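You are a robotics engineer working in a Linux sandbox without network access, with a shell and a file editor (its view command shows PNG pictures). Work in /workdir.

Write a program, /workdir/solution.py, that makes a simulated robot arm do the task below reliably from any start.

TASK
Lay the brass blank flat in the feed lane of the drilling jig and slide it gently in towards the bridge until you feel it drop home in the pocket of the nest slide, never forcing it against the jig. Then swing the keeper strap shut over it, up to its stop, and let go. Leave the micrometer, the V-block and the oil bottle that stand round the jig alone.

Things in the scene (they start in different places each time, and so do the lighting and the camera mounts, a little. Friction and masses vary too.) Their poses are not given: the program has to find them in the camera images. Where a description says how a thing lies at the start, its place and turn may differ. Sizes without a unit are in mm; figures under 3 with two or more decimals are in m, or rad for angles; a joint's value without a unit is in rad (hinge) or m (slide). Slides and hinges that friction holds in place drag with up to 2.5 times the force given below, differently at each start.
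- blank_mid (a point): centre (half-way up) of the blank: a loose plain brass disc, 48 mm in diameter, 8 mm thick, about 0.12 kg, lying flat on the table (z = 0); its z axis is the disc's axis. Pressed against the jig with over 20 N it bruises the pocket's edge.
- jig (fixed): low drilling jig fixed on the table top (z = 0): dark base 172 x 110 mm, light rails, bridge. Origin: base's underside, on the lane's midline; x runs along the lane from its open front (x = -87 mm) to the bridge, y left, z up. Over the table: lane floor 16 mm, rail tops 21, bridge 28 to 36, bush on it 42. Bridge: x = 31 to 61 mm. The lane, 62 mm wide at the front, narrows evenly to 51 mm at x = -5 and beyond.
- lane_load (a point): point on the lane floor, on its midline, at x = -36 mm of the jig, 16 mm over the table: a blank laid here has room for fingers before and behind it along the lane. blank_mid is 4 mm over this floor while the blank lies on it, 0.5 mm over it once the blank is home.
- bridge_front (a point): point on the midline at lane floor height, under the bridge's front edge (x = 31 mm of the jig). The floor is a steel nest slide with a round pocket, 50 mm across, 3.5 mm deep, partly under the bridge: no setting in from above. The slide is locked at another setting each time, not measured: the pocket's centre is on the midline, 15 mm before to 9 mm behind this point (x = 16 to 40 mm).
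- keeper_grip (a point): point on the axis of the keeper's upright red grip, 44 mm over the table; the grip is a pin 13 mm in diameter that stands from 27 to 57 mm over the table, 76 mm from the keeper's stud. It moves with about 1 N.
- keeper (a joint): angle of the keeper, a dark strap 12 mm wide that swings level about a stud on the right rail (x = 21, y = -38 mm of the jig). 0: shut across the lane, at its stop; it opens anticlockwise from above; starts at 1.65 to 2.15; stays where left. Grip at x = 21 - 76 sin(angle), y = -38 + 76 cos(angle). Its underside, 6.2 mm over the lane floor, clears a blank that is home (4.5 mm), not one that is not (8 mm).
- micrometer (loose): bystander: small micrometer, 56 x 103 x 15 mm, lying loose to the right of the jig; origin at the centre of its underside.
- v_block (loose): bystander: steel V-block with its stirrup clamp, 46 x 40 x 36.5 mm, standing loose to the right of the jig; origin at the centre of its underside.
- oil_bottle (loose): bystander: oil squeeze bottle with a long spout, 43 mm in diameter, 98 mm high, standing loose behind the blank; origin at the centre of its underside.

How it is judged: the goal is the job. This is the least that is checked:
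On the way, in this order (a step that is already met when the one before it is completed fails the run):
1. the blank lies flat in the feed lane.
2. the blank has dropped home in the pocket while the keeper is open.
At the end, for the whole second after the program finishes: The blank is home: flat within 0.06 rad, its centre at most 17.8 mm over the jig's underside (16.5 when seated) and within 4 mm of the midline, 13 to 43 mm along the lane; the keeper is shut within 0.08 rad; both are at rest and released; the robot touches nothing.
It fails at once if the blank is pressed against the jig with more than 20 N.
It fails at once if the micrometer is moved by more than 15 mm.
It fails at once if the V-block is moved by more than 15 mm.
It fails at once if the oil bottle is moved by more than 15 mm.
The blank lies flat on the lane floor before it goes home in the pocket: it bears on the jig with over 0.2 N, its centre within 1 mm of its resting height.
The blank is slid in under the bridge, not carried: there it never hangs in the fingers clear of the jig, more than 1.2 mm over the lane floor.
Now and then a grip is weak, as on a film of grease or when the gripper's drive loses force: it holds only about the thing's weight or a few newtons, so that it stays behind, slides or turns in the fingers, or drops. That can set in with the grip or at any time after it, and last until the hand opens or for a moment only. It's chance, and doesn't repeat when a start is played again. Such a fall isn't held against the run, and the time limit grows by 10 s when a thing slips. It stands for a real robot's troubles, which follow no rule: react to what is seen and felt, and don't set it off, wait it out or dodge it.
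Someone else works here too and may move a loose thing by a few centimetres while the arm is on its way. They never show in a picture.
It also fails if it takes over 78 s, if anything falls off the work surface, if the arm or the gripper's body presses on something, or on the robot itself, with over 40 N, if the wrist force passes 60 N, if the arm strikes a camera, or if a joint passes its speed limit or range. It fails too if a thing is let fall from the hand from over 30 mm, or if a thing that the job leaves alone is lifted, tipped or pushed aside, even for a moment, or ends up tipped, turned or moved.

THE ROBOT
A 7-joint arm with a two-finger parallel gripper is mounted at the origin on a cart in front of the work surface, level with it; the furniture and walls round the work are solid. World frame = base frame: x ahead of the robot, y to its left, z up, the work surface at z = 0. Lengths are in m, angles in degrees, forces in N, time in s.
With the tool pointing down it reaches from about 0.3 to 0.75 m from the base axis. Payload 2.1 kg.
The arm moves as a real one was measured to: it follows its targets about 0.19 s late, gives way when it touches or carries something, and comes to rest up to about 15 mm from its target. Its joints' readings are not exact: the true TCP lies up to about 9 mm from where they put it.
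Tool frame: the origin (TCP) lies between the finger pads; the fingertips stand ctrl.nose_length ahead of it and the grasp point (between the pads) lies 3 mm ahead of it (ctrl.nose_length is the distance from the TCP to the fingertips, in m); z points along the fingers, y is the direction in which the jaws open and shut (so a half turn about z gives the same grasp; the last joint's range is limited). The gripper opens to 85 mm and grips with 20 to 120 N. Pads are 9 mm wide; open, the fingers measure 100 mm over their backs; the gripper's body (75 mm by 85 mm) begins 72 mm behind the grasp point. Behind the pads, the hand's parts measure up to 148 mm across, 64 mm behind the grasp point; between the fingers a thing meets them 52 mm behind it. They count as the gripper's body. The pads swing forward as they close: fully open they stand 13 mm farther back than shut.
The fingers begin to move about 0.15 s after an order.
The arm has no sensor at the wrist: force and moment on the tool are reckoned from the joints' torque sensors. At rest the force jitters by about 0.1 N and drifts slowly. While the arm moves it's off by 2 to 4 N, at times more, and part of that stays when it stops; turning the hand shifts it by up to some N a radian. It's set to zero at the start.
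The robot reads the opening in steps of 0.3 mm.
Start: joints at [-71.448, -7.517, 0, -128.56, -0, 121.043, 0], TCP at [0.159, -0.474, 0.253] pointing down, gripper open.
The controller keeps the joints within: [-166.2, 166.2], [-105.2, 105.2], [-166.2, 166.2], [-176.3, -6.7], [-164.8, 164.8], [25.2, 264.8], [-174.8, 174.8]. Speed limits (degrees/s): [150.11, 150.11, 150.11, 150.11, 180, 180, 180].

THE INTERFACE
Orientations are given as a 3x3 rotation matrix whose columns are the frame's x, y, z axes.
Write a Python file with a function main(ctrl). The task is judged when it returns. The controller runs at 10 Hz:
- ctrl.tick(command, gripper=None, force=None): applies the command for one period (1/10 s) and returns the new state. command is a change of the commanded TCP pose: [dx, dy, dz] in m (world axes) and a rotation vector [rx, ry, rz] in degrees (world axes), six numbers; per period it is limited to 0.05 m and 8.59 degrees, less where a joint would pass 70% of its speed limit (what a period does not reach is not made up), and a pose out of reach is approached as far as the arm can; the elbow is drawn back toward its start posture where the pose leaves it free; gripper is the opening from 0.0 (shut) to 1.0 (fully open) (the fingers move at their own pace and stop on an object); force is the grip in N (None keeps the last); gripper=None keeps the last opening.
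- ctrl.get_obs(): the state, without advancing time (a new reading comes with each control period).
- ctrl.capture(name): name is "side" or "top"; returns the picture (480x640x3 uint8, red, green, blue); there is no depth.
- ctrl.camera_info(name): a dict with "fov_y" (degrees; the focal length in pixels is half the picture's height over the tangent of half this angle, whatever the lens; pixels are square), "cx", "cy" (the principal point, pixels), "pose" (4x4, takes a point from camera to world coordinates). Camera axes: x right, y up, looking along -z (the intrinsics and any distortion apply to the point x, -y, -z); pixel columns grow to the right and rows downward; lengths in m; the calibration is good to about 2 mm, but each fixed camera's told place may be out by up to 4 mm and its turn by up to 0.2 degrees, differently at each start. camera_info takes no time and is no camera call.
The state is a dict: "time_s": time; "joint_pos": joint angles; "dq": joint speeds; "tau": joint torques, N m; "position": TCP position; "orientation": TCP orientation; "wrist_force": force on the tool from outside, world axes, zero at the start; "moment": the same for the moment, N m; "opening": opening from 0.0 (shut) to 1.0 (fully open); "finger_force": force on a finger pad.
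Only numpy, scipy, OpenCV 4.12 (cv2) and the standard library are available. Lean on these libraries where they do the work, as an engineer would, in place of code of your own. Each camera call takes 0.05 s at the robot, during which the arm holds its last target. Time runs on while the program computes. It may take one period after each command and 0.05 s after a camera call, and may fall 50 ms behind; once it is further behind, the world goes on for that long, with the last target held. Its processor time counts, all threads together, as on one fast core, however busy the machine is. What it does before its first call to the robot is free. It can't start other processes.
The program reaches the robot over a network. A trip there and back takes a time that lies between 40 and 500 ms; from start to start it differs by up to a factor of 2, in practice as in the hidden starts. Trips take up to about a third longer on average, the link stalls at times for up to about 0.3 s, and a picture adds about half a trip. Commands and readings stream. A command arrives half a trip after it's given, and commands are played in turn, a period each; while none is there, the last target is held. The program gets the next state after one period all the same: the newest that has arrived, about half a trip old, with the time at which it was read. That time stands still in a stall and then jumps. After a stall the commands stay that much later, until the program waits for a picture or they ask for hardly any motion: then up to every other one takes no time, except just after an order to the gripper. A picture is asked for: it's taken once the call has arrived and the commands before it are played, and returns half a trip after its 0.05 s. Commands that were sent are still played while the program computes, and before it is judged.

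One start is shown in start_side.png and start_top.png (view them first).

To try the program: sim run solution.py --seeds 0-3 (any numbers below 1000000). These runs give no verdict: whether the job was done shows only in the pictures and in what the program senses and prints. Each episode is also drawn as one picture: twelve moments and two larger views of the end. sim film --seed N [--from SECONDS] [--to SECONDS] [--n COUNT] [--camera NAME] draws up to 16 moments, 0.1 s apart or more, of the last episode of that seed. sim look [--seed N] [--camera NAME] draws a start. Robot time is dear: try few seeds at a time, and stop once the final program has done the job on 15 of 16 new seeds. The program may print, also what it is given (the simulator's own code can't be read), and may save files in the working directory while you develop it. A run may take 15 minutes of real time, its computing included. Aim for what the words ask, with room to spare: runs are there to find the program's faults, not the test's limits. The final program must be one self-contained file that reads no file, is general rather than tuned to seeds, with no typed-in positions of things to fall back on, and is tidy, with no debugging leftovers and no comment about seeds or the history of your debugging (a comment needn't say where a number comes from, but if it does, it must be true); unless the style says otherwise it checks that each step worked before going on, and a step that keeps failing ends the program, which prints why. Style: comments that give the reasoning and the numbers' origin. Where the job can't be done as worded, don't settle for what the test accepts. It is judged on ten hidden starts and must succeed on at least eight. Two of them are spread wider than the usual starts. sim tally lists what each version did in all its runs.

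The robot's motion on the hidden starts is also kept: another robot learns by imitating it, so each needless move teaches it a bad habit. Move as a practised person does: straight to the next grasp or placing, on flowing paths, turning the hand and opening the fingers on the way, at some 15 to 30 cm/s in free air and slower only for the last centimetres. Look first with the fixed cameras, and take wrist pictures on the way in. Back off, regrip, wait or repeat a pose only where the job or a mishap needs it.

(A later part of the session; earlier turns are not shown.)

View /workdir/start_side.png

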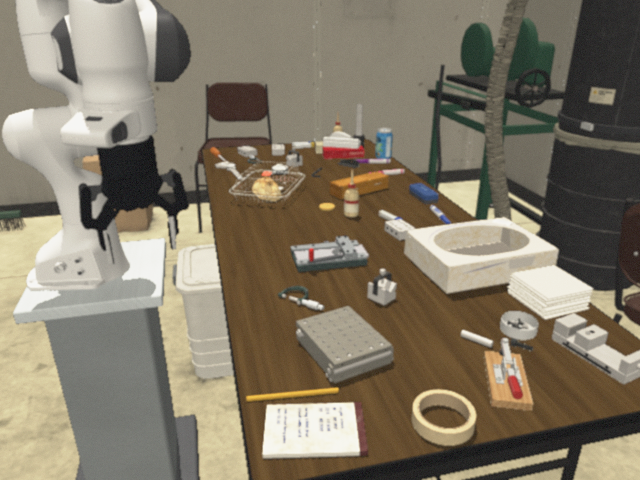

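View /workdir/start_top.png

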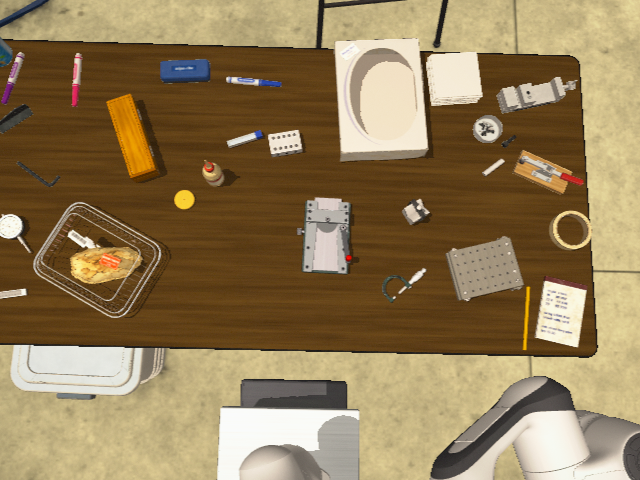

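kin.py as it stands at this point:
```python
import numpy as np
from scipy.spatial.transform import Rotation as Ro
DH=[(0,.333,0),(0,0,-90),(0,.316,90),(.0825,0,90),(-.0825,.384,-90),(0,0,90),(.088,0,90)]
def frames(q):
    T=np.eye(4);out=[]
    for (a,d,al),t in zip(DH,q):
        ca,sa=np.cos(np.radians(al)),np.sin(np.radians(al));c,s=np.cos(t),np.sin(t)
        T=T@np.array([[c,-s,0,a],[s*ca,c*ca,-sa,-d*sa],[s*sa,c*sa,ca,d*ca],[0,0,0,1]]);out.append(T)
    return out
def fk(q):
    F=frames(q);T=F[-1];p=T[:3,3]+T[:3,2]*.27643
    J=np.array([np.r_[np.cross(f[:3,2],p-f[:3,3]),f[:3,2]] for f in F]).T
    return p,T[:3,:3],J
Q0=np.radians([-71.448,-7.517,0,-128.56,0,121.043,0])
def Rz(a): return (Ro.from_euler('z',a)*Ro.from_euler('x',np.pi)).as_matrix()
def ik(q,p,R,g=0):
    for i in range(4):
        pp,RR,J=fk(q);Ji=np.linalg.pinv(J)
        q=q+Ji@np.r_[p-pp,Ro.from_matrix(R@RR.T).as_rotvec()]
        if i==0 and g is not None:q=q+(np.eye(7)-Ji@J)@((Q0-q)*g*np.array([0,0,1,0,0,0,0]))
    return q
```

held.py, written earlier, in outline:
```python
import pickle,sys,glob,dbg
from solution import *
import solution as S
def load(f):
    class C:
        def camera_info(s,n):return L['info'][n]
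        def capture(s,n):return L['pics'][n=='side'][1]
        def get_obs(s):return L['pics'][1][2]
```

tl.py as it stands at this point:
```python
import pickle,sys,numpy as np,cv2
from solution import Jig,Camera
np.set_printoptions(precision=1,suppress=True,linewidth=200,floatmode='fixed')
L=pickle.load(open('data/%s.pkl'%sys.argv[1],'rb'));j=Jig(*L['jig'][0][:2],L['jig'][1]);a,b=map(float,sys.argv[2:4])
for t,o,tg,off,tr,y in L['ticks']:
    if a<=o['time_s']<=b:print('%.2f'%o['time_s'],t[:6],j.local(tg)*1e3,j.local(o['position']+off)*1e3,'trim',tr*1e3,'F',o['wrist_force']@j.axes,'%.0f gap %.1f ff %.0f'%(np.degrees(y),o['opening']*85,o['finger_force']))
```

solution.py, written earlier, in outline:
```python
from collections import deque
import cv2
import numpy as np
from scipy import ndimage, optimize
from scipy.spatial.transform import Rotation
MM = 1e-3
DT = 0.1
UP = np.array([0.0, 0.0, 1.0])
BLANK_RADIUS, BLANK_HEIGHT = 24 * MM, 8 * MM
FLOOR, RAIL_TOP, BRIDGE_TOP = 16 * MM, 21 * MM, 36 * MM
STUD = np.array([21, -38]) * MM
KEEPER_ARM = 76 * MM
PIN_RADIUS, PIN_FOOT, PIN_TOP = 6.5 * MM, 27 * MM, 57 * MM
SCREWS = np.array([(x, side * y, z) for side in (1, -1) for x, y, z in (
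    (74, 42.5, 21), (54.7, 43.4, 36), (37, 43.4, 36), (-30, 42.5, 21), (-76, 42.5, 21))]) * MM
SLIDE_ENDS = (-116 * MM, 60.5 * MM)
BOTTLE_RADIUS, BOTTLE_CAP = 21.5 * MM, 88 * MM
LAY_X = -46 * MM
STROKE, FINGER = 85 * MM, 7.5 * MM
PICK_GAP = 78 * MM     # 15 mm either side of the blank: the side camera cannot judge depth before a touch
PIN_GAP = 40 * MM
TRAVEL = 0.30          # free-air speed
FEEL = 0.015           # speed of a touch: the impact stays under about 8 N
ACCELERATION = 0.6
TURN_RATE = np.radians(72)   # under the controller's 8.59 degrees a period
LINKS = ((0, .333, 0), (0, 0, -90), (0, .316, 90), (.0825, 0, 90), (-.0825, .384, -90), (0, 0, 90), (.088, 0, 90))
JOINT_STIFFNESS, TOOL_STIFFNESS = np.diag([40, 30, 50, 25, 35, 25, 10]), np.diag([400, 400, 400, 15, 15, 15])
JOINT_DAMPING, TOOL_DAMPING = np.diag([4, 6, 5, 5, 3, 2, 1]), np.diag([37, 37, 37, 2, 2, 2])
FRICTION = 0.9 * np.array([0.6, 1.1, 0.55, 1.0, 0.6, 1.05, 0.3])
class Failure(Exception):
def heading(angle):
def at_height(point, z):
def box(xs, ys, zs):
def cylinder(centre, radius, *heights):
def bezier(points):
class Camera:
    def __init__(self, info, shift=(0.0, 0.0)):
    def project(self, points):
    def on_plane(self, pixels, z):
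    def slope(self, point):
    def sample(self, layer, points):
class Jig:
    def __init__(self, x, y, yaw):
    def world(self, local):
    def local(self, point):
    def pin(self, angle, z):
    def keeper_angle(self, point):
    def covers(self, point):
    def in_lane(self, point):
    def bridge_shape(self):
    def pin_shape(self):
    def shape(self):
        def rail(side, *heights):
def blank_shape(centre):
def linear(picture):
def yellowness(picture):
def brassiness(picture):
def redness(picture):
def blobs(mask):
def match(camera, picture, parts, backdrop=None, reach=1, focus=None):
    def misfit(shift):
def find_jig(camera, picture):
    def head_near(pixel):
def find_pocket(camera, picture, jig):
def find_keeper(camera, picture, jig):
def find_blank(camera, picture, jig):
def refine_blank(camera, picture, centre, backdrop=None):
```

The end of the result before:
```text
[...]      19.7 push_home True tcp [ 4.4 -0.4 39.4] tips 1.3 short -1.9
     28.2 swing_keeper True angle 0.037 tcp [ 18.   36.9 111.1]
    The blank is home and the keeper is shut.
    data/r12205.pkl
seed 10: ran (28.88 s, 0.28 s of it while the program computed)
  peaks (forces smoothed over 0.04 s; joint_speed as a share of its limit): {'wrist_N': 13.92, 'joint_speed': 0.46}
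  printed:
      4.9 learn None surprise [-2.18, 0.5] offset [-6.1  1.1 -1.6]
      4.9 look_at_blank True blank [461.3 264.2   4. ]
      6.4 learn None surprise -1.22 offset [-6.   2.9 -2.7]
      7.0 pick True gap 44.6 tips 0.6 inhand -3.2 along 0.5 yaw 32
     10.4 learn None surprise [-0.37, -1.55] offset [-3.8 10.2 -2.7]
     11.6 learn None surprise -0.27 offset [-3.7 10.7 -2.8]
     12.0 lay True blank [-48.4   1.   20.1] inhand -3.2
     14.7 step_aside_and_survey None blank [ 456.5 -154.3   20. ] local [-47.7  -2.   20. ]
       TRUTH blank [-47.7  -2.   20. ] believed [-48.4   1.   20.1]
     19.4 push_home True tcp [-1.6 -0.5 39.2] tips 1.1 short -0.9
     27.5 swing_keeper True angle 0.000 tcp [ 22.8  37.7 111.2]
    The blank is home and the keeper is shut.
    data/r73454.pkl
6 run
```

```bash
cd /workdir; cat > ba.py <<'E'
import pickle,dbg
from solution import *
import solution as S
from kin import frames,fk
from held import load
np.set_printoptions(precision=2,suppress=True,linewidth=200)
def edges(c,im,o):
    P=o['position']-o['orientation'][:,2]*(.27643+.06);u=c.project(P);g=im[...,1].astype(np.float32)
    for it in range(3):
        a=np.linspace(0,2*np.pi,60,endpoint=False);r=np.arange(11,31,.1);d=np.stack([np.cos(a),np.sin(a)],1)
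        px=u+d[:,None]*r[None,:,None];v=ndimage.map_coordinates(g,[px[...,1],px[...,0]],order=1)
        G=ndimage.gaussian_filter1d(v,6,order=1);lvl=np.median(v[:,:20])
        k=np.argmax(v>lvl+35,1);k=np.array([max(i-10,0)+G[j,max(i-10,0):i+12].argmax() for j,i in enumerate(k)]);pts=u+d*r[k][:,None];u=np.median(pts,0)*0+pts.mean(0)
    return pts
R=[]
for f in 'r48853 r35497 r11373 r38011 r12205 r73454 r93145 r38332 r93162 r10945'.split():
    J,im,c,L=load(f);d=dict(f=f,top=J.top,side=Camera(L['info']['side']))
    d['caps']=[(np.radians(o['joint_pos']),edges(J.top,im,o),n) for n,im,o in L['pics'][2:] if n[:3]=='top']
    pic=[p for p in L['pics'] if p[0]=='side'][1];a=J.arm;a.errors=np.zeros(10);a.read(pic[2]);parts,foc=a.shape(d['side'].place)
    s=S.match(J.side_at_table,linear(pic[1][...,2]),parts,J.first_view[...,2],5,foc)
    d['fing']=(a.joints,J.side_at_table.project(a.tcp)+s);d['b']=(J.blank,J.side_at_table.project(J.blank));jp=J.jig.world([0,0,.02]);d['j']=(jp,J.side_at_jig.project(jp))
    ev=L['jobs'];tp=[e for e in ev if e[0]=='pick'][0][1];o=[t for t in L['ticks'] if t[0]=='feel' and t[1]['time_s']<tp][-1][1];a.read(o);d['touch']=(a.joints,a.tip_height()-a.tcp[2])
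    i=[k for k,e in enumerate(ev) if e[0]=='lay'][-1];o=[t for t in L['ticks'] if t[0]=='feel' and t[1]['time_s']<ev[i][1]][-1][1]
    pk=[e for e in ev if e[0]=='pick'][-1];op=[t for t in L['ticks'] if t[1]['time_s']<=pk[1]][-1][1]
    d['lay']=(np.radians(op['joint_pos']),pk[2]['blank'],np.radians(o['joint_pos']),ev[i+1][2]['blank']) if f not in('r38011','r93162') else None
    R.append(d)
pickle.dump(R,open('data/ba.pkl','wb'))
E
cat > ba2.py <<'E'
import pickle,sys
from solution import *
from kin import frames,fk
np.set_printoptions(precision=2,suppress=True,linewidth=200)
R=pickle.load(open('data/ba.pkl','rb'));sq=float(sys.argv[1])
def cam(c,e):
    T=c.info['pose'].copy();T[:3,3]+=e[:3]*MM;T[:3,:3]=Rotation.from_rotvec(e[3:]*1e-3).as_matrix()@T[:3,:3];return Camera(dict(c.info,pose=T))
def res(x,show=False):
    dq0=x[:7]*1e-3;cx,cz,tilt,rad=x[7:11];fv,nz=x[11:13];out=[x[:7]/10,[fv/1,nz/.5]]
    for k,d in enumerate(R):
        e=x[13+19*k:32+19*k];top,side=cam(d['top'],e[:6]),cam(d['side'],e[6:12]);dq=dq0+e[12:]*1e-3;out+=[e[:12]/([2.3]*3+[1.5]*3+[2.3]*3+[1.5]*3),e[12:]/sq];capr=[]
        for q,pts,n in d['caps']:
            T=frames(q+dq)[5];c=T[:3,:3]@[.088+cx*MM,cz*MM,0]+T[:3,3];nn=T[:3,:3]@[np.sin(tilt),np.cos(tilt),0]
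            ray=top.on_plane(pts,0)-top.place;P=top.place+ray*((c-top.place)@nn/(ray@nn))[:,None];r=np.linalg.norm(P-c,axis=1)/MM-rad;out.append(np.clip(r,-1.5,1.5)/(1.2 if n=='top+' else 3));capr.append(np.median(abs(r)))
        q,px=d['fing'];r1=(side.project(fk(q+dq)[0])+[0,fv]-px)/.2
        W=lambda P:top.on_plane(d['top'].project(P),P[2])
        r2=np.r_[side.project(W(d['b'][0]))-d['b'][1],side.project(W(d['j'][0]))-d['j'][1]]/.15
        q,h=d['touch'];r3=[((fk(q+dq)[0][2]+h)/MM-nz)/.3];r4=[]
        if d['lay']:
            qa,ba,qb,bb=d['lay'];pa,Ra,_=fk(qa+dq);pb,Rb,_=fk(qb+dq);r4=np.array([(W(ba)-pa)@Ra[:,0]-(W(bb)-pb)@Rb[:,0],(W(bb)-pb)@Rb[:,1]])/MM/float(sys.argv[2])
        out+=[r1,r2,r3,r4]
        if show:print(d['f'],np.array(capr),'fing',r1*.2,'touch',np.array(r3)*.3,'lay',np.array(r4)*float(sys.argv[2]),'\n     top',e[:6],'dq',e[12:])
    return np.concatenate(out)
x=np.zeros(13+19*len(R));x[7:11]=0,60,.3,35
s=optimize.least_squares(res,x,x_scale='jac',max_nfev=15);print(s.cost,s.x[:13]);res(s.x,True)
for p in ((.5,.23,.03),(.48,-.08,.04)):
    from kin import ik,Rz,Q0
    q=ik(ik(np.radians([0,15,0,-130,0,145,0]),np.array(p),Rz(0)),np.array(p),Rz(0));print('err',fk(q)[2]@s.x[:7])
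E
export OMP_NUM_THREADS=1; python3 ba.py; python3 ba2.py 0.01 .8 > a.txt & python3 ba2.py 2 .8 > b.txt & python3 ba2.py 0.01 100 > c.txt; wait; cat a.txt b.txt c.txt
```

```text
355.45603339117514 [  1.49  -1.04   6.96 -14.99  10.24   7.23  -3.08  -0.05  78.66   0.15  33.6   -0.87  -0.66]
r48853 [0.46 0.45 0.31 0.64 0.35] fing [-0.02 -0.04] touch [-0.07] lay [-0.74  0.15] 
     top [-1.64 -0.87  3.37  1.05 -1.07  1.82] dq [-0.  0. -0. -0.  0. -0. -0.]
r35497 [0.23 0.23 0.47 0.29] fing [-0.18 -0.12] touch [-0.07] lay [0.22 0.12] 
     top [-0.71  0.18 -0.94  1.52  0.92 -2.05] dq [ 0. -0.  0.  0. -0.  0. -0.]
r11373 [0.34 0.43 0.5  0.27] fing [-0.08  0.59] touch [0.11] lay [-0.41 -0.01] 
     top [-1.13  0.6   0.48 -0.24  1.31 -0.47] dq [-0. -0.  0.  0.  0.  0. -0.]
r38011 [0.27 0.48 0.84 0.45 1.64 0.5  0.39] fing [0.11 0.21] touch [0.02] lay [] 
     top [-1.53  1.25 -1.03 -0.09 -0.89  0.6 ] dq [-0. -0. -0.  0.  0. -0. -0.]
r12205 [0.18 0.54 0.47 0.63] fing [ 0.08 -0.22] touch [-0.1] lay [1.62 0.52] 
     top [-5.9  -1.2   1.72  0.27  0.76  1.32] dq [ 0.  0.  0. -0. -0. -0. -0.]
r73454 [0.33 0.42 0.63 0.26] fing [-0.  -0.2] touch [-0.05] lay [0.58 0.87] 
     top [-1.34  0.25 -0.36 -0.65  0.39  1.41] dq [-0.  0. -0. -0.  0. -0. -0.]
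r93145 [0.43] fing [0.04 0.02] touch [-0.18] lay [-0.03 -0.37] 
     top [ 1.59 -2.98  0.06 -1.58 -0.82 -0.27] dq [ 0. -0.  0.  0.  0.  0.  0.]
r38332 [3.43] fing [ 0.2  -0.19] touch [-0.06] lay [ 0.68 -0.66] 
     top [-2.43 -1.04  1.52 -0.71  1.24  0.15] dq [ 0.  0.  0. -0.  0. -0. -0.]
r93162 [0.88] fing [0.06 0.  ] touch [0.18] lay [] 
     top [-1.79  2.09 -1.54  0.66 -0.39 -1.33] dq [ 0.  0.  0. -0. -0. -0. -0.]
r10945 [0.45] fing [ 0.05 -0.02] touch [-0.02] lay [-0.34 -0.64] 
     top [ 2.58 -1.5   2.26 -0.35 -1.11  1.07] dq [-0. -0. -0. -0. -0.  0.  0.]
err [-8.15  3.13 -3.93  4.79  9.59  2.85]
err [-5.55  5.84 -3.91  7.08  5.63  2.04]
350.0782454577864 [  1.79  -1.18   6.95 -14.73  10.01   6.54  -2.97  -0.15  78.65   0.15  33.6   -0.85  -0.57]
r48853 [0.43 0.45 0.31 0.63 0.36] fing [-0.01 -0.01] touch [-0.13] lay [-0.69 -0.18] 
     top [-1.56 -1.13  3.36  1.01 -0.78  0.93] dq [-1.05 -0.61 -0.27 -1.05  0.04 -0.67  0.  ]
r35497 [0.19 0.24 0.4  0.28] fing [-0.14 -0.11] touch [-0.05] lay [0.24 0.28] 
     top [-0.96  0.69 -0.96  1.47  0.65 -1.31] dq [ 0.62  0.24 -0.    0.2  -1.05  0.7  -0.01]
r11373 [0.34 0.42 0.48 0.25] fing [-0.05  0.51] touch [0.3] lay [-0.55  0.37] 
     top [-1.76  0.52  0.58 -0.06  0.5  -0.34] dq [-0.27  0.43  0.22  0.8   0.34  1.58  0.  ]
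r38011 [0.26 0.47 0.79 0.45 1.64 0.55 0.39] fing [0.09 0.2 ] touch [0.08] lay [] 
     top [-1.65  1.07 -1.02 -0.13 -0.91  0.03] dq [-0.48 -0.44 -0.4  -0.41  0.85 -0.33 -0.  ]
r12205 [0.17 0.56 0.45 0.63] fing [ 0.08 -0.17] touch [-0.25] lay [1.62 0.43] 
     top [-5.72 -0.83  1.52  0.18  0.97  1.79] dq [ 0.05  0.13  0.23 -0.34 -0.59  0.04 -0.09]
r73454 [0.31 0.41 0.56 0.26] fing [-0.01 -0.18] touch [-0.08] lay [0.66 0.62] 
     top [-1.07  0.1  -0.07 -0.74  0.68  0.78] dq [-0.35 -0.14 -0.63  0.08  0.57 -1.29 -0.01]
r93145 [0.43] fing [ 0.02 -0.02] touch [0.] lay [ 0.06 -0.24] 
     top [ 1.79 -2.8   0.22 -1.38 -0.76 -0.02] dq [ 0.36 -0.16  0.35  0.1   0.12  0.27 -0.  ]
r38332 [3.3] fing [ 0.13 -0.19] touch [-0.08] lay [ 0.63 -0.44] 
     top [-2.44 -0.78  1.47 -0.55  1.36  0.37] dq [ 0.82  0.04  0.58 -0.11  0.22 -0.06 -0.02]
r93162 [0.65] fing [0.02 0.01] touch [0.02] lay [] 
     top [-1.39  2.29 -1.84  0.77 -0.07 -0.94] dq [ 0.53  0.71  0.52  0.52 -0.05 -0.31  0.  ]
r10945 [0.45] fing [ 0.06 -0.01] touch [-0.01] lay [-0.32 -0.63] 
     top [ 2.41 -1.44  2.21 -0.42 -1.19  0.94] dq [-0.17 -0.23 -0.34 -0.39 -0.05  0.34  0.  ]
err [-8.2   3.25 -3.83  4.5   9.78  3.23]
err [-5.53  5.98 -3.82  7.04  5.93  2.44]
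346.7204740088851 [  0.8   -0.84   7.49 -14.83   9.26   7.05  -0.    -0.17  79.11   0.15  33.59  -0.93  -0.7 ]
r48853 [0.45 0.45 0.3  0.67 0.36] fing [ 0.04 -0.09] touch [-0.08] lay [-1.06  0.28] 
     top [-1.15 -0.45  3.79  0.63 -0.54  1.69] dq [-0.  0. -0. -0.  0. -0. -0.]
r35497 [0.22 0.22 0.44 0.28] fing [-0.17 -0.13] touch [-0.07] lay [0.48 0.03] 
     top [-0.83  0.02 -0.88  1.73  0.78 -2.04] dq [ 0.  0.  0.  0. -0.  0. -0.]
r11373 [0.34 0.41 0.5  0.28] fing [-0.04  0.55] touch [0.11] lay [-0.56  0.05] 
     top [-0.95  0.86  0.74 -0.5   1.53 -0.43] dq [-0. -0.  0.  0.  0.  0. -0.]
r38011 [0.26 0.49 0.84 0.46 1.61 0.51 0.39] fing [0.11 0.19] touch [0.02] lay [] 
     top [-1.61  1.17 -0.85 -0.02 -0.99  0.65] dq [-0. -0. -0. -0.  0. -0. -0.]
r12205 [0.17 0.55 0.47 0.6 ] fing [ 0.06 -0.2 ] touch [-0.1] lay [2.32 0.16] 
     top [-6.31 -2.07  1.27  1.27  0.23  1.09] dq [ 0.  0.  0. -0. -0. -0. -0.]
r73454 [0.3  0.4  0.6  0.26] fing [ 0.03 -0.19] touch [-0.05] lay [1.33 0.92] 
     top [-1.3  -0.57 -0.33  0.23  0.42  1.37] dq [-0.  0. -0. -0.  0. -0. -0.]
r93145 [0.43] fing [0.01 0.03] touch [-0.18] lay [ 0.33 -0.73] 
     top [ 1.48 -2.97  0.5  -1.44 -1.03 -0.22] dq [ 0. -0.  0.  0. -0.  0. -0.]
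r38332 [2.83] fing [-0. -0.] touch [-0.06] lay [ 3.76 -1.37] 
     top [-1.92  0.03  1.25 -0.13  0.74  0.19] dq [ 0. -0.  0.  0. -0.  0. -0.]
r93162 [0.88] fing [ 0.07 -0.02] touch [0.19] lay [] 
     top [-1.81  2.07 -1.33  0.73 -0.43 -1.35] dq [ 0.  0.  0. -0. -0. -0. -0.]
r10945 [0.41] fing [ 0.03 -0.09] touch [-0.02] lay [-0.41 -0.84] 
     top [ 2.46 -1.4   2.17 -0.69 -1.26  1.11] dq [-0.  0. -0. -0.  0. -0.  0.]
err [-8.11  3.03 -3.99  4.45  9.63  0.41]
err [-5.59  5.75 -3.98  6.79  5.92 -0.34]
```

```bash
cd /workdir; cat > dyn.py <<'E'
from kin import *
import pickle
from scipy.optimize import least_squares
from multiprocessing import Pool
np.set_printoptions(precision=3,suppress=True,linewidth=200)
Kq=np.diag([40,30,50,25,35,25,10.]);Kx=np.diag([400,400,400,15,15,15.]);Dq=np.diag([4,6,5,5,3,2,1.]);Dx=np.diag([37,37,37,2,2,2.])
MS=[(4.97,(0,0,-.05)),(.65,(0,-.03,0)),(3.23,(.03,.04,-.07)),(3.59,(-.05,.1,.03)),(1.23,(-.01,.04,-.04)),(1.67,(.06,-.01,-.01)),(1.8,(0,0,.13))]
def mass(q):
    F=frames(q);M=np.zeros((7,7));Z=np.array([f[:3,2] for f in F]);O=np.array([f[:3,3] for f in F])
    for i,(m,c) in enumerate(MS):
        p=F[i][:3,:3]@c+F[i][:3,3];Jv=np.cross(Z[:i+1],p-O[:i+1]);M[:i+1,:i+1]+=m*Jv@Jv.T+.012*Z[:i+1]@Z[:i+1].T
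    return M
def advance(q,dq,qc,T,x):
    p,R,J=fk(q);K=Kq+J.T@Kx@J;D=(Dq+J.T@Dx@J)*x[10];M=mass(q)*x[11]+np.diag([x[12]]*4+[x[13]]*3);h=.005;b=np.array([0,x[7],0,x[8],0,x[9],0]);A=M+h*D
    for i in range(int(round(T/h))):
        c=x[:7]/np.maximum(abs(dq),.002);dq=np.linalg.solve(A+h*np.diag(c),M@dq+h*(K@(qc(i*h)-q)+b));q=q+dq*h
    return q,dq
def run(a):
    f,x,k=a;L=pickle.load(open('data/%s.pkl'%f,'rb'));T=L['ticks'];o=L['pics'][1][2];p=np.array([.159,-.474,.253]);R=Rz(np.radians(-71.448));qc=Q0;Q=[]
    n=[i for i,t in enumerate(T) if t[0]=='feel'][0]+2
    for c in L['cmd'][:n]:
        p=p+c[:3];R=Ro.from_rotvec(c[3:],degrees=True).as_matrix()@R;qc=ik(qc,p,R,.09);Q.append(qc)
    Q=np.array([Q0]+Q);q=Q0;dq=0*q;r=[];ts=[t[1]['time_s'] for t in T[:n]];dl=x[14+k];g=[i for i in range(1,n) if ts[i]-ts[i-1]>.35 and T[i-1][0]=='settle'][0]
    tc=np.arange(n)*.1+ts[0];tc[g:]=ts[g]+np.arange(n-g)*.1;tt=np.r_[tc[0]-.1,tc[:g],tc[g]-.1,tc[g:]]+dl;QQ=np.vstack([Q[:g+1],Q[g:]]);t=ts[0]-.1
    for i in range(n):
        while t<ts[i]-.003:
            d=min(.05,round((ts[i]-t)/.005)*.005);q,dq=advance(q,dq,lambda s:np.array([np.interp(t+s,tt,c) for c in QQ.T]),d,x);t+=d
        r.append((fk(q)[0]-T[i][1]['position'])*1e3*(1 if i>g-14 else .25))
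    return np.array(r)
if __name__=='__main__':
    FS=['r11373','r12205','r73454','r38011']
    for f in 'r48853 r35497 r11373 r38011 r12205 r73454'.split():
        T=pickle.load(open('data/%s.pkl'%f,'rb'))['ticks'][:60];print(f,np.round(np.diff([t[1]['time_s'] for t in T]),1).tolist())
    with Pool(4) as P:
        F=lambda x:P.map(run,[(f,x,k) for k,f in enumerate(FS)])
        x=np.array([.7,1.15,.55,1,.7,1.05,.3,1.05,-.7,-.2,1,1,.3,.1,.15,.15,.15,.15]);x0=x.copy()
        s=least_squares(lambda x:np.r_[np.vstack(F(x)).ravel(),(x-x0)[:10]*8],x,diff_step=.02,loss='soft_l1',max_nfev=9,x_scale=np.abs(x));print(s.x);np.save('data/dyn.npy',s.x)
        for r in F(s.x):print(r.std(0),r[-22::2].T.round(1))
E
export OMP_NUM_THREADS=1; time python3 dyn.py
```

```text
r48853 [0.1, 0.1, 0.1, 0.1, 0.1, 0.1, 0.1, 0.1, 0.1, 0.1, 0.1, 0.1, 0.1, 0.1, 0.1, 0.1, 0.1, 0.1, 0.1, 0.1, 0.1, 0.1, 0.1, 0.1, 0.1, 0.1, 0.1, 0.1, 0.1, 0.1, 0.0, 0.2, 0.1, 0.1, 0.1, 0.1, 0.1, 0.1, 0.1, 0.6, 0.1, 0.1, 0.1, 0.1, 0.1, 0.1, 0.1, 0.1, 0.1, 0.1, 0.1, 0.1, 0.1, 0.1, 0.1, 0.1, 0.1, 0.1, 0.1]
r35497 [0.1, 0.1, 0.1, 0.0, 0.0, 0.3, 0.1, 0.1, 0.1, 0.1, 0.1, 0.1, 0.1, 0.1, 0.1, 0.1, 0.1, 0.1, 0.1, 0.1, 0.1, 0.1, 0.1, 0.1, 0.1, 0.1, 0.1, 0.1, 0.1, 0.1, 0.1, 0.1, 0.1, 0.1, 0.1, 0.1, 0.1, 0.1, 0.1, 0.7, 0.1, 0.1, 0.1, 0.1, 0.1, 0.1, 0.1, 0.1, 0.1, 0.1, 0.1, 0.1, 0.1, 0.1, 0.1, 0.1, 0.1, 0.1, 0.1]
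r11373 [0.1, 0.1, 0.1, 0.1, 0.1, 0.1, 0.1, 0.1, 0.1, 0.1, 0.1, 0.1, 0.1, 0.1, 0.1, 0.1, 0.1, 0.1, 0.1, 0.1, 0.1, 0.1, 0.1, 0.1, 0.1, 0.1, 0.1, 0.1, 0.1, 0.1, 0.1, 0.1, 0.1, 0.1, 0.1, 0.1, 0.4, 0.1, 0.1, 0.1, 0.1, 0.1, 0.1, 0.1, 0.1, 0.1, 0.1, 0.1, 0.1, 0.1, 0.1, 0.1, 0.1, 0.1, 0.1, 0.1, 0.1, 0.1, 0.1]
r38011 [0.1, 0.1, 0.1, 0.1, 0.1, 0.1, 0.1, 0.1, 0.1, 0.1, 0.1, 0.1, 0.1, 0.1, 0.1, 0.0, 0.0, 0.3, 0.1, 0.1, 0.1, 0.1, 0.1, 0.1, 0.1, 0.1, 0.1, 0.1, 0.1, 0.1, 0.1, 0.1, 0.1, 0.1, 0.1, 0.1, 0.1, 0.1, 0.1, 0.7, 0.1, 0.1, 0.1, 0.1, 0.1, 0.1, 0.1, 0.1, 0.1, 0.1, 0.1, 0.1, 0.1, 0.1, 0.1, 0.1, 0.1, 0.1, 0.1]
r12205 [0.1, 0.1, 0.1, 0.1, 0.1, 0.1, 0.1, 0.1, 0.1, 0.1, 0.1, 0.1, 0.1, 0.1, 0.1, 0.1, 0.1, 0.1, 0.1, 0.1, 0.1, 0.1, 0.1, 0.1, 0.1, 0.1, 0.1, 0.1, 0.1, 0.1, 0.1, 0.1, 0.1, 0.1, 0.1, 0.1, 0.1, 0.1, 0.1, 0.6, 0.1, 0.1, 0.1, 0.1, 0.1, 0.1, 0.1, 0.1, 0.1, 0.1, 0.1, 0.1, 0.1, 0.1, 0.1, 0.1, 0.1, 0.1, 0.1]
r73454 [0.1, 0.1, 0.1, 0.0, 0.2, 0.1, 0.1, 0.1, 0.1, 0.1, 0.1, 0.1, 0.1, 0.1, 0.1, 0.1, 0.1, 0.1, 0.1, 0.1, 0.1, 0.1, 0.1, 0.1, 0.1, 0.1, 0.1, 0.1, 0.1, 0.1, 0.1, 0.1, 0.1, 0.1, 0.1, 0.1, 0.1, 0.1, 0.5, 0.1, 0.1, 0.1, 0.1, 0.1, 0.1, 0.1, 0.1, 0.1, 0.1, 0.1, 0.1, 0.1, 0.1, 0.1, 0.1, 0.1, 0.1, 0.1, 0.1]
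[ 1.02   0.548  0.537  0.975  0.659  1.168  0.308  1.286 -1.027 -0.206  1.336  0.597  0.241  0.099  0.14   0.177  0.201  0.338]
[1.071 0.631 1.03 ] [[-1.6 -1.4 -2.1 -1.1  0.3  1.1 -1.7 -1.3  0.2  1.6  1.8]
 [-0.1  1.1  1.2 -0.5 -0.5  0.2  0.7  1.1  1.4  1.2  0.6]
 [ 0.2  0.8  1.1  1.9  1.7  0.5 -2.6 -2.4 -2.1  0.1  0.9]]
[0.914 1.513 0.95 ] [[ 0.3 -0.9 -1.7 -0.6  0.9  1.3 -0.6 -0.8 -1.7  1.5  2. ]
 [ 3.9  2.2 -0.8 -2.9 -2.8 -0.4  1.   1.3  0.2  2.6  2.4]
 [ 1.1  0.9  1.1  2.1  1.3 -0.3 -3.  -2.4 -0.   0.1 -0.1]]
[1.059 0.948 1.5  ] [[-1.  -1.4 -1.6 -0.2  0.6  1.  -2.5 -2.3 -0.9  1.1  1.3]
 [ 1.2  2.6  0.3 -1.7 -1.  -0.1  0.5  1.   1.5  1.2  0.8]
 [ 0.5  0.7  1.4  2.1  1.6  0.4 -3.2 -1.8  2.9  4.5  3.3]]
[3.086 7.253 4.053] [[ 2.3  0.7  0.3  0.9  1.5  1.4 -1.8 -6.6 -7.8 -1.2  1. ]
 [10.4  8.5  2.5  0.3  0.   0.8 -0.3 -2.8 -7.3 -2.1  0.7]
 [-2.2 -2.2 -1.1 -0.  -0.4 -1.  -2.8 -1.7  8.4 15.  10.1]]
/workdir/dyn.py:16: RuntimeWarning: invalid value encountered in matmul
  c=x[:7]/np.maximum(abs(dq),.002);dq=np.linalg.solve(A+h*np.diag(c),M@dq+h*(K@(qc(i*h)-q)+b));q=q+dq*h
/workdir/dyn.py:16: RuntimeWarning: invalid value encountered in add
  c=x[:7]/np.maximum(abs(dq),.002);dq=np.linalg.solve(A+h*np.diag(c),M@dq+h*(K@(qc(i*h)-q)+b));q=q+dq*h
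/workdir/kin.py:7: RuntimeWarning: invalid value encountered in cos
  ca,sa=np.cos(np.radians(al)),np.sin(np.radians(al));c,s=np.cos(t),np.sin(t)
/workdir/kin.py:7: RuntimeWarning: invalid value encountered in sin
  ca,sa=np.cos(np.radians(al)),np.sin(np.radians(al));c,s=np.cos(t),np.sin(t)

real	0m31.729s
user	1m50.077s
sys	0m2.979s
```

```bash
cd /workdir; python3 tl.py r12205 18.3 27.4 | cut -c1-150; python3 tl.py r48853 6.4 9.5 | cut -c1-150
```

```text
18.37 push_h [-5.1 -0.0 39.5] [-16.2   0.5  40.0] trim [ 1.9 -0.2  2.4] F [-2.2 -0.3 -1.6] -80 gap -0.0 ff 0
18.48 push_h [-4.5  0.0 39.5] [-11.5   0.4  40.0] trim [ 2.0 -0.2  2.4] F [-1.5  0.2 -2.6] -80 gap -0.0 ff 0
18.57 feel [-3.0  0.0 39.5] [-7.7  0.5 40.0] trim [ 2.0 -0.2  2.4] F [-0.9 -0.2 -0.8] -80 gap -0.0 ff 0
18.68 feel [-1.5  0.0 39.5] [-4.8  0.5 40.0] trim [ 2.0 -0.3  2.3] F [-1.5 -0.1 -2.0] -80 gap -0.0 ff 0
18.77 feel [ 0.0  0.0 39.5] [-3.2  0.3 40.1] trim [ 2.0 -0.3  2.3] F [-1.5  0.6 -1.1] -80 gap -0.0 ff 0
18.87 feel [ 1.5 -0.0 39.5] [-2.0 -0.1 40.1] trim [ 2.0 -0.3  2.2] F [-1.6  0.1 -0.8] -80 gap -0.0 ff 0
18.98 feel [ 3.0 -0.0 39.5] [-0.6 -0.4 39.9] trim [ 2.0 -0.3  2.1] F [-1.7 -0.2 -0.7] -80 gap -0.0 ff 0
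19.07 feel [ 4.5 -0.0 39.5] [ 0.7 -0.6 39.7] trim [ 2.0 -0.3  2.1] F [-1.8 -1.5 -1.3] -80 gap -0.0 ff 0
19.18 feel [ 6.0 -0.0 39.5] [ 2.1 -0.8 39.5] trim [ 1.9 -0.2  2.1] F [-1.0 -0.9 -1.0] -80 gap -0.0 ff 0
19.27 feel [ 7.5 -0.0 39.5] [ 3.5 -0.8 39.4] trim [ 1.9 -0.1  2.1] F [-0.8 -1.2 -1.5] -80 gap -0.0 ff 0
19.38 feel [ 9.0 -0.0 39.5] [ 3.8 -0.8 39.4] trim [1.9 0.0 2.1] F [-1.7 -0.8 -1.1] -80 gap -0.0 ff 1
19.48 feel [10.5 -0.0 39.5] [ 4.0 -0.8 39.4] trim [1.9 0.0 2.1] F [-2.4 -0.9 -0.7] -80 gap -0.0 ff 1
19.57 feel [12.0 -0.0 39.5] [ 4.2 -0.6 39.4] trim [1.9 0.0 2.1] F [-3.2 -1.0 -0.4] -80 gap -0.0 ff 1
19.68 feel [13.5 -0.0 39.5] [ 4.4 -0.4 39.4] trim [1.9 0.0 2.1] F [-3.9 -0.6  0.3] -80 gap -0.0 ff 2
19.77 swing_ [ 1.9 -0.1 44.7] [ 4.6 -0.4 39.4] trim [1.9 0.1 2.1] F [-4.3 -0.9  0.4] -80 gap -0.0 ff 2
19.88 swing_ [ 0.6 -0.4 52.3] [ 4.7 -0.4 39.4] trim [1.9 0.1 2.1] F [-4.9 -1.2  0.5] -78 gap -0.0 ff 2
19.98 swing_ [-0.6 -1.2 59.8] [ 4.2 -0.5 39.4] trim [1.9 0.1 2.1] F [-1.5 -0.0 -1.1] -71 gap -0.0 ff 1
20.07 swing_ [-1.9 -2.6 67.3] [ 2.5 -0.2 41.8] trim [1.9 0.1 2.1] F [-0.4 -0.9 -2.2] -64 gap 0.0 ff 0
20.17 swing_ [-3.5 -4.8 74.4] [ 2.2 -0.3 47.0] trim [1.9 0.2 2.1] F [ 0.1 -0.3 -2.3] -57 gap 0.0 ff 0
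20.27 swing_ [-5.5 -8.1 81.1] [ 2.9 -1.0 55.4] trim [1.9 0.2 2.1] F [ 0.5 -0.3 -1.3] -49 gap 0.0 ff 0
20.37 swing_ [ -8.0 -12.3  87.0] [ 2.5 -1.9 63.0] trim [1.7 0.2 2.1] F [-2.1  1.0 -2.0] -42 gap 0.0 ff 0
20.48 swing_ [-10.9 -17.4  91.9] [ 1.1 -3.9 71.8] trim [1.6 0.1 2.1] F [-0.4 -0.9 -1.5] -35 gap 1.3 ff 0
20.57 swing_ [-14.1 -23.1  96.0] [-0.8 -7.2 79.4] trim [1.5 0.1 2.0] F [ 0.7  0.9 -0.8] -28 gap 15.8 ff 0
20.68 swing_ [-17.4 -29.1  99.3] [ -3.6 -12.0  86.0] trim [1.3 0.1 2.0] F [ 1.1  2.4 -1.6] -21 gap 30.9 ff 0
20.77 swing_ [-20.9 -35.5 101.9] [ -6.9 -17.6  91.5] trim [1.2 0.1 1.9] F [ 0.6  1.1 -1.9] -13 gap 39.9 ff 0
20.88 swing_ [-24.5 -42.0 104.0] [-10.5 -23.7  96.0] trim [1.1 0.2 1.9] F [ 0.2  1.0 -0.8] -6 gap 39.9 ff 0
20.98 swing_ [-28.1 -48.6 105.6] [-14.1 -29.9  99.5] trim [0.9 0.2 1.9] F [ 0.6  1.1 -2.0] 1 gap 39.9 ff 0
21.07 swing_ [-31.7 -55.2 106.6] [-17.7 -35.7 102.2] trim [0.8 0.2 1.9] F [-0.2  2.6 -2.3] 8 gap 39.9 ff 0
21.18 swing_ [-35.4 -62.0 107.1] [-21.1 -41.5 104.3] trim [0.7 0.3 1.9] F [ 0.3  2.6 -2.9] 15 gap 39.9 ff 0
21.27 swing_ [-39.1 -68.7 106.7] [-24.6 -47.3 105.9] trim [0.5 0.3 1.8] F [-0.6  2.7 -0.9] 23 gap 39.9 ff 0
21.38 swing_ [-42.5 -74.9 104.0] [-28.2 -53.4 107.1] trim [0.4 0.3 1.8] F [ 1.2  2.7 -0.9] 30 gap 39.9 ff 0
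21.48 swing_ [-43.9 -77.4  97.1] [-32.1 -59.7 107.5] trim [0.3 0.3 1.7] F [-0.7  3.0 -1.3] 37 gap 39.9 ff 0
21.57 swing_ [-43.9 -77.5  93.0] [-37.0 -65.4 106.4] trim [0.3 0.4 1.7] F [-0.7  2.1 -0.8] 41 gap 39.9 ff 0
21.68 swing_ [-43.9 -77.5  83.8] [-41.7 -71.0 104.2] trim [0.3 0.4 1.7] F [-1.4  3.8 -0.2] 41 gap 39.9 ff 0
21.77 swing_ [-43.9 -77.5  77.2] [-44.5 -75.1 100.2] trim [0.3 0.3 1.8] F [-1.0  2.0 -0.5] 41 gap 39.9 ff 0
21.88 swing_ [-43.9 -77.5  72.4] [-45.9 -77.1  94.6] trim [0.3 0.3 1.8] F [-1.2  3.0 -0.8] 41 gap 39.9 ff 0
21.98 swing_ [-43.9 -77.5  68.9] [-46.0 -77.2  87.6] trim [0.4 0.3 1.8] F [-1.5  2.1 -0.2] 41 gap 39.9 ff 0
22.07 swing_ [-43.9 -77.5  66.4] [-46.0 -76.9  79.9] trim [0.5 0.3 1.8] F [-1.6  2.1  0.4] 41 gap 39.9 ff 0
22.17 swing_ [-43.9 -77.5  64.6] [-46.1 -76.4  73.6] trim [0.6 0.3 1.8] F [-2.1  3.1  0.4] 41 gap 39.9 ff 0
22.27 swing_ [-43.9 -77.5  64.2] [-45.9 -75.9  68.0] trim [0.6 0.3 1.8] F [-2.8  1.8 -0.9] 41 gap 39.9 ff 0
22.38 settle [-43.9 -77.5  64.2] [-46.1 -75.2  64.6] trim [0.8 0.2 1.8] F [-1.9  2.8 -1.0] 41 gap 39.9 ff 0
22.48 settle [-43.9 -77.5  64.2] [-45.7 -75.1  62.8] trim [1.0 0.0 1.8] F [-1.1  2.9 -1.0] 41 gap 39.9 ff 0
22.57 settle [-43.9 -77.5  64.2] [-45.1 -75.5  62.1] trim [ 1.2 -0.2  1.9] F [-1.7  2.2 -0.6] 41 gap 39.9 ff 0
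22.68 settle [-43.9 -77.5  64.2] [-44.2 -76.0  62.2] trim [ 1.4 -0.4  2.2] F [-1.3  2.1 -0.7] 41 gap 39.9 ff 0
22.77 move_f [-43.9 -77.5  64.2] [-43.0 -76.8  63.0] trim [ 1.4 -0.4  2.2] F [-2.5  2.4 -0.8] 41 gap 39.9 ff 0
22.88 move_f [-43.9 -77.5  64.2] [-42.0 -77.6  64.1] trim [ 1.4 -0.4  2.2] F [-2.7  1.7 -0.6] 41 gap 39.9 ff 0
22.98 move_f [-43.9 -77.5  64.2] [-41.4 -78.2  64.7] trim [ 1.4 -0.4  2.2] F [-3.7  2.5 -1.8] 41 gap 38.6 ff 0
23.07 move_f [-43.9 -77.5  64.2] [-41.5 -78.5  64.8] trim [ 1.4 -0.4  2.2] F [-3.5  2.9 -1.5] 41 gap 24.2 ff 0
23.18 move_f [-43.9 -77.5  64.2] [-42.0 -78.2  64.9] trim [ 1.4 -0.4  2.2] F [-2.3  3.5 -0.9] 41 gap 11.4 ff 24
23.27 move_f [-43.9 -77.5  64.2] [-42.0 -78.1  64.9] trim [ 1.4 -0.4  2.2] F [-2.4  3.9  0.1] 41 gap 11.4 ff 24
23.38 swing_ [-46.8 -72.3  64.9] [-42.1 -78.0  64.9] trim [ 1.4 -0.4  2.2] F [-1.5  3.8 -1.3] 36 gap 11.4 ff 23
23.48 swing_ [-50.5 -63.8  64.9] [-42.2 -78.0  64.9] trim [ 1.4 -0.4  2.2] F [-1.4  4.1 -1.0] 29 gap 11.4 ff 23
23.57 swing_ [-53.1 -55.0  64.9] [-42.3 -77.9  64.9] trim [ 1.4 -0.4  2.2] F [-0.3  2.3 -1.3] 22 gap 11.4 ff 23
23.68 swing_ [-54.6 -45.8  64.9] [-43.9 -75.4  64.9] trim [ 1.4 -0.4  2.2] F [-0.1  1.7  0.0] 15 gap 11.4 ff 23
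23.77 swing_ [-55.0 -36.6  64.9] [-47.2 -69.4  64.9] trim [ 1.4 -0.4  2.2] F [-0.0  1.2 -1.0] 7 gap 11.4 ff 23
23.88 swing_ [-54.3 -27.4  64.9] [-50.6 -61.3  64.9] trim [ 1.4 -0.4  2.2] F [-0.7  0.5  0.3] 0 gap 11.4 ff 23
23.98 swing_ [-52.4 -18.4  64.9] [-53.3 -52.1  64.9] trim [ 1.4 -0.4  2.2] F [-1.0 -0.0 -2.5] -7 gap 11.4 ff 23
24.07 swing_ [-49.5  -9.6  64.9] [-54.8 -42.3  65.0] trim [ 1.4 -0.4  2.2] F [-1.4 -1.1 -2.3] -14 gap 11.4 ff 23
24.18 swing_ [-45.5  -1.3  64.9] [-55.2 -32.4  64.9] trim [ 1.4 -0.4  2.2] F [-1.1  1.4 -0.8] -21 gap 11.4 ff 23
24.27 swing_ [-40.6   6.5  64.9] [-54.3 -22.8  65.0] trim [ 1.4 -0.4  2.2] F [-0.4  0.6 -0.6] -29 gap 11.4 ff 23
24.38 swing_ [-34.7  13.6  64.9] [-52.3 -13.8  64.9] trim [ 1.4 -0.4  2.2] F [-1.5 -0.3 -0.4] -36 gap 11.4 ff 23
24.47 swing_ [-28.1  20.0  64.9] [-49.6  -5.7  64.9] trim [ 1.4 -0.4  2.2] F [-2.6 -0.0 -0.1] -43 gap 11.4 ff 23
24.57 swing_ [-20.7  25.5  64.9] [-45.3   3.3  65.0] trim [ 1.4 -0.4  2.2] F [-0.6 -0.6 -3.7] -50 gap 11.4 ff 23
24.68 swing_ [-12.7  30.1  64.9] [-40.2  10.7  65.0] trim [ 1.4 -0.4  2.2] F [-1.9  2.7  0.0] -57 gap 11.4 ff 23
24.77 swing_ [-4.2 33.7 64.9] [-34.0  18.1  65.0] trim [ 1.4 -0.4  2.2] F [-2.1  1.5  0.3] -65 gap 11.4 ff 23
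24.87 swing_ [ 2.7 35.7 64.9] [-27.2  24.4  65.0] trim [ 1.4 -0.4  2.2] F [-3.7  2.8 -0.6] -70 gap 11.4 ff 24
24.98 swing_ [ 7.7 36.8 64.9] [-18.4  30.8  65.0] trim [ 1.4 -0.4  2.2] F [-2.7  2.1 -0.0] -74 gap 11.4 ff 24
25.07 swing_ [11.4 37.4 64.9] [-10.5  35.1  65.0] trim [ 1.4 -0.4  2.2] F [-4.2  1.3 -0.1] -77 gap 11.4 ff 24
25.18 swing_ [14.1 37.7 64.9] [-3.6 37.9 65.0] trim [ 1.4 -0.4  2.2] F [-2.6  2.2  0.8] -79 gap 11.4 ff 24
25.27 swing_ [15.7 37.8 64.9] [ 2.2 39.7 65.0] trim [ 1.4 -0.4  2.2] F [-2.4  1.9 -1.8] -80 gap 11.4 ff 24
25.38 feel [17.2 37.8 64.9] [ 7.8 41.0 65.0] trim [ 1.4 -0.4  2.2] F [-2.2  2.2 -0.9] -80 gap 11.4 ff 24
25.48 feel [18.7 37.8 64.9] [11.6 41.6 65.0] trim [ 1.4 -0.4  2.2] F [-1.3  0.5 -1.2] -80 gap 11.4 ff 24
25.52 feel [20.2 37.8 64.9] [13.1 41.8 65.0] trim [ 1.4 -0.4  2.2] F [-2.4  1.2 -0.7] -80 gap 11.4 ff 24
25.68 feel [21.7 37.8 64.9] [16.0 42.1 65.0] trim [ 1.4 -0.4  2.2] F [-2.8  1.9 -0.0] -80 gap 11.4 ff 24
25.77 feel [23.2 37.8 64.9] [16.8 42.0 65.0] trim [ 1.4 -0.4  2.2] F [-3.5  2.3  0.2] -80 gap 11.4 ff 24
25.88 feel [24.7 37.8 64.9] [17.3 42.0 65.0] trim [ 1.4 -0.4  2.2] F [-4.3  2.4 -0.4] -80 gap 11.4 ff 24
25.98 feel [26.2 37.8 64.9] [17.7 42.0 64.9] trim [ 1.4 -0.4  2.2] F [-4.6  3.0 -0.2] -80 gap 11.4 ff 24
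26.07 feel [27.7 37.8 64.9] [18.2 42.0 65.0] trim [ 1.4 -0.4  2.2] F [-4.8  4.3  0.3] -80 gap 11.4 ff 24
26.18 move_f [18.2 37.8 64.9] [18.8 41.9 65.0] trim [ 1.4 -0.4  2.2] F [-5.1  4.0  0.2] -80 gap 11.4 ff 25
26.27 move_f [18.2 37.8 64.9] [19.4 42.0 65.0] trim [ 1.4 -0.4  2.2] F [-5.8  4.2  0.6] -80 gap 11.4 ff 25
26.38 move_f [18.2 37.8 64.9] [19.9 42.0 64.9] trim [ 1.4 -0.4  2.2] F [-5.4  4.8  1.9] -80 gap 11.4 ff 25
26.48 move_f [18.2 37.8 64.9] [19.4 41.0 64.8] trim [ 1.4 -0.4  2.2] F [-0.8  0.7 -1.9] -80 gap 22.1 ff 0
26.57 move_f [18.2 37.8 64.9] [18.6 38.2 64.8] trim [ 1.4 -0.4  2.2] F [-0.3 -0.5 -1.9] -80 gap 29.9 ff 0
26.68 swing_ [18.2 37.8 70.9] [18.7 36.5 64.8] trim [ 1.3 -0.5  2.2] F [-1.4 -0.3 -1.2] -80 gap 29.9 ff 0
26.77 swing_ [18.2 37.8 82.9] [18.6 36.3 64.2] trim [ 1.3 -0.4  2.2] F [-1.3  0.6 -0.8] -80 gap 29.9 ff 0
26.88 swing_ [18.2 37.8 91.9] [18.1 36.4 63.9] trim [ 1.2 -0.4  2.2] F [-1.0  0.5 -1.1] -80 gap 29.9 ff 0
26.98 swing_ [18.2 37.8 98.4] [19.2 36.1 65.9] trim [ 1.2 -0.3  2.2] F [-2.9  0.2 -1.6] -80 gap 29.9 ff 0
27.07 swing_ [ 18.2  37.8 103.1] [20.6 35.7 71.7] trim [ 1.2 -0.3  2.2] F [-0.7 -0.4 -1.4] -80 gap 29.9 ff 0
27.18 swing_ [ 18.2  37.8 106.5] [20.7 35.8 80.6] trim [ 1.2 -0.3  2.2] F [-2.0 -0.4 -2.8] -80 gap 29.9 ff 0
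27.27 swing_ [ 18.2  37.8 108.9] [20.8 35.9 90.6] trim [ 1.1 -0.2  2.2] F [-2.1 -1.1 -1.1] -80 gap 29.9 ff 0
27.38 swing_ [ 18.2  37.8 110.7] [20.9 35.8 99.3] trim [ 1.0 -0.2  2.2] F [ 0.3 -0.5 -1.6] -80 gap 29.9 ff 0
6.43 feel [-33.4 342.6  10.2] [-33.7 339.1  13.3] trim [1.3 2.4 1.0] F [-0.7 -0.6  0.9] -12 gap 78.2 ff 0
6.53 feel [-33.4 342.6   8.7] [-33.5 339.4  12.7] trim [1.4 2.8 1.1] F [-2.4 -3.1  8.0] -12 gap 78.2 ff 4
6.63 move_f [-33.3 344.9  15.2] [-33.5 341.8  11.4] trim [1.4 2.8 1.1] F [-4.0 -5.1  9.9] -12 gap 78.2 ff 5
6.73 move_f [-33.3 344.9  18.9] [-33.4 341.8  11.5] trim [1.4 2.8 1.1] F [-3.6 -5.7  9.8] -12 gap 78.2 ff 4
6.83 move_f [-33.3 344.9  18.9] [-33.2 343.6  13.2] trim [1.4 2.8 1.1] F [-0.1 -1.8 -0.4] -12 gap 73.5 ff 0
6.93 move_f [-33.3 344.9  18.9] [-31.9 347.6  17.1] trim [1.4 2.8 1.1] F [-0.3 -1.1 -0.4] -12 gap 58.4 ff 0
7.03 move_f [-33.3 344.9  18.9] [-31.2 349.9  19.6] trim [1.4 2.8 1.1] F [-2.0 -2.1  2.1] -12 gap 45.3 ff 37
7.13 move_f [-33.3 344.9  18.9] [-31.1 348.7  19.9] trim [1.4 2.8 1.1] F [-0.4 -2.2 -1.4] -12 gap 44.9 ff 44
7.23 lay [-33.3 344.8  24.9] [-31.0 348.4  19.7] trim [1.1 2.5 1.0] F [-1.1 -2.4  2.3] -12 gap 44.9 ff 45
7.33 lay [-33.3 344.4  36.9] [-31.2 347.4  19.1] trim [1.0 2.4 0.9] F [-1.4 -2.4  2.5] -12 gap 47.6 ff 4
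7.43 lay [-33.5 340.2  54.3] [-31.1 346.3  19.6] trim [0.9 2.3 0.9] F [-0.8 -2.0 -1.2] -12 gap 47.6 ff 2
7.53 lay [-34.1 322.0  69.0] [-30.8 345.8  22.3] trim [0.9 2.3 0.9] F [-0.3 -0.7 -1.9] -12 gap 47.3 ff 3
7.63 lay [-35.1 295.1  75.5] [-30.3 344.9  30.2] trim [0.9 2.3 0.9] F [ 0.1 -1.2 -2.4] -20 gap 40.9 ff 0
7.73 lay [-36.1 267.6  78.2] [-29.8 340.8  44.1] trim [0.9 2.3 0.9] F [-0.6 -0.6 -1.4] -27 gap 16.8 ff 0
7.83 pick [-35.3 290.3  93.8] [-28.8 329.7  60.5] trim [0.8 2.3 0.9] F [ 0.3  0.3 -0.7] -23 gap 0.0 ff 0
7.93 pick [-34.5 312.0 104.5] [-29.5 307.4  73.1] trim [0.8 2.3 0.9] F [-0.5 -0.4 -0.2] -20 gap 0.0 ff 0
8.03 pick [-33.8 330.5 103.4] [-29.5 285.6  82.1] trim [0.8 2.3 0.9] F [-0.9 -3.8  0.1] -18 gap 4.7 ff 0
8.13 pick [-33.5 338.4  92.4] [-28.6 281.4  90.7] trim [0.8 2.3 0.9] F [-1.0 -3.6 -0.6] -16 gap 19.5 ff 0
8.23 pick [-33.4 341.0  82.7] [-28.4 296.1  99.8] trim [0.8 2.3 0.9] F [ 0.9 -4.0  0.3] -15 gap 34.5 ff 0
8.33 pick [-33.4 341.9  75.6] [-30.7 319.0 104.0] trim [0.8 2.3 0.9] F [-0.1 -1.5  2.2] -14 gap 49.3 ff 0
8.43 pick [-33.4 342.3  70.4] [-34.8 337.1  99.2] trim [0.8 2.3 0.9] F [-0.5 -0.9  1.8] -13 gap 64.4 ff 0
8.53 pick [-33.4 342.5  66.6] [-38.2 344.9  87.9] trim [0.8 2.3 0.9] F [-0.4 -0.8  1.6] -13 gap 77.5 ff 0
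8.63 pick [-33.4 342.5  63.9] [-39.2 346.2  76.0] trim [0.8 2.3 0.9] F [-0.1 -1.8  0.8] -12 gap 78.2 ff 0
8.73 pick [-33.4 342.5  62.0] [-38.8 345.5  67.2] trim [0.8 2.2 0.9] F [-0.4 -1.6  0.5] -12 gap 78.2 ff 0
8.83 pick [-33.4 342.6  61.2] [-37.8 344.7  62.1] trim [0.9 2.1 0.8] F [-0.5 -2.3  1.6] -12 gap 78.2 ff 0
8.93 settle [-33.4 342.6  61.2] [-36.5 343.5  59.6] trim [1.1 2.0 0.8] F [-0.7 -2.4  0.5] -12 gap 78.2 ff 0
9.03 settle [-33.4 342.6  61.2] [-35.2 342.1  58.6] trim [1.3 1.9 1.0] F [-1.2 -1.7  0.4] -12 gap 78.2 ff 0
```

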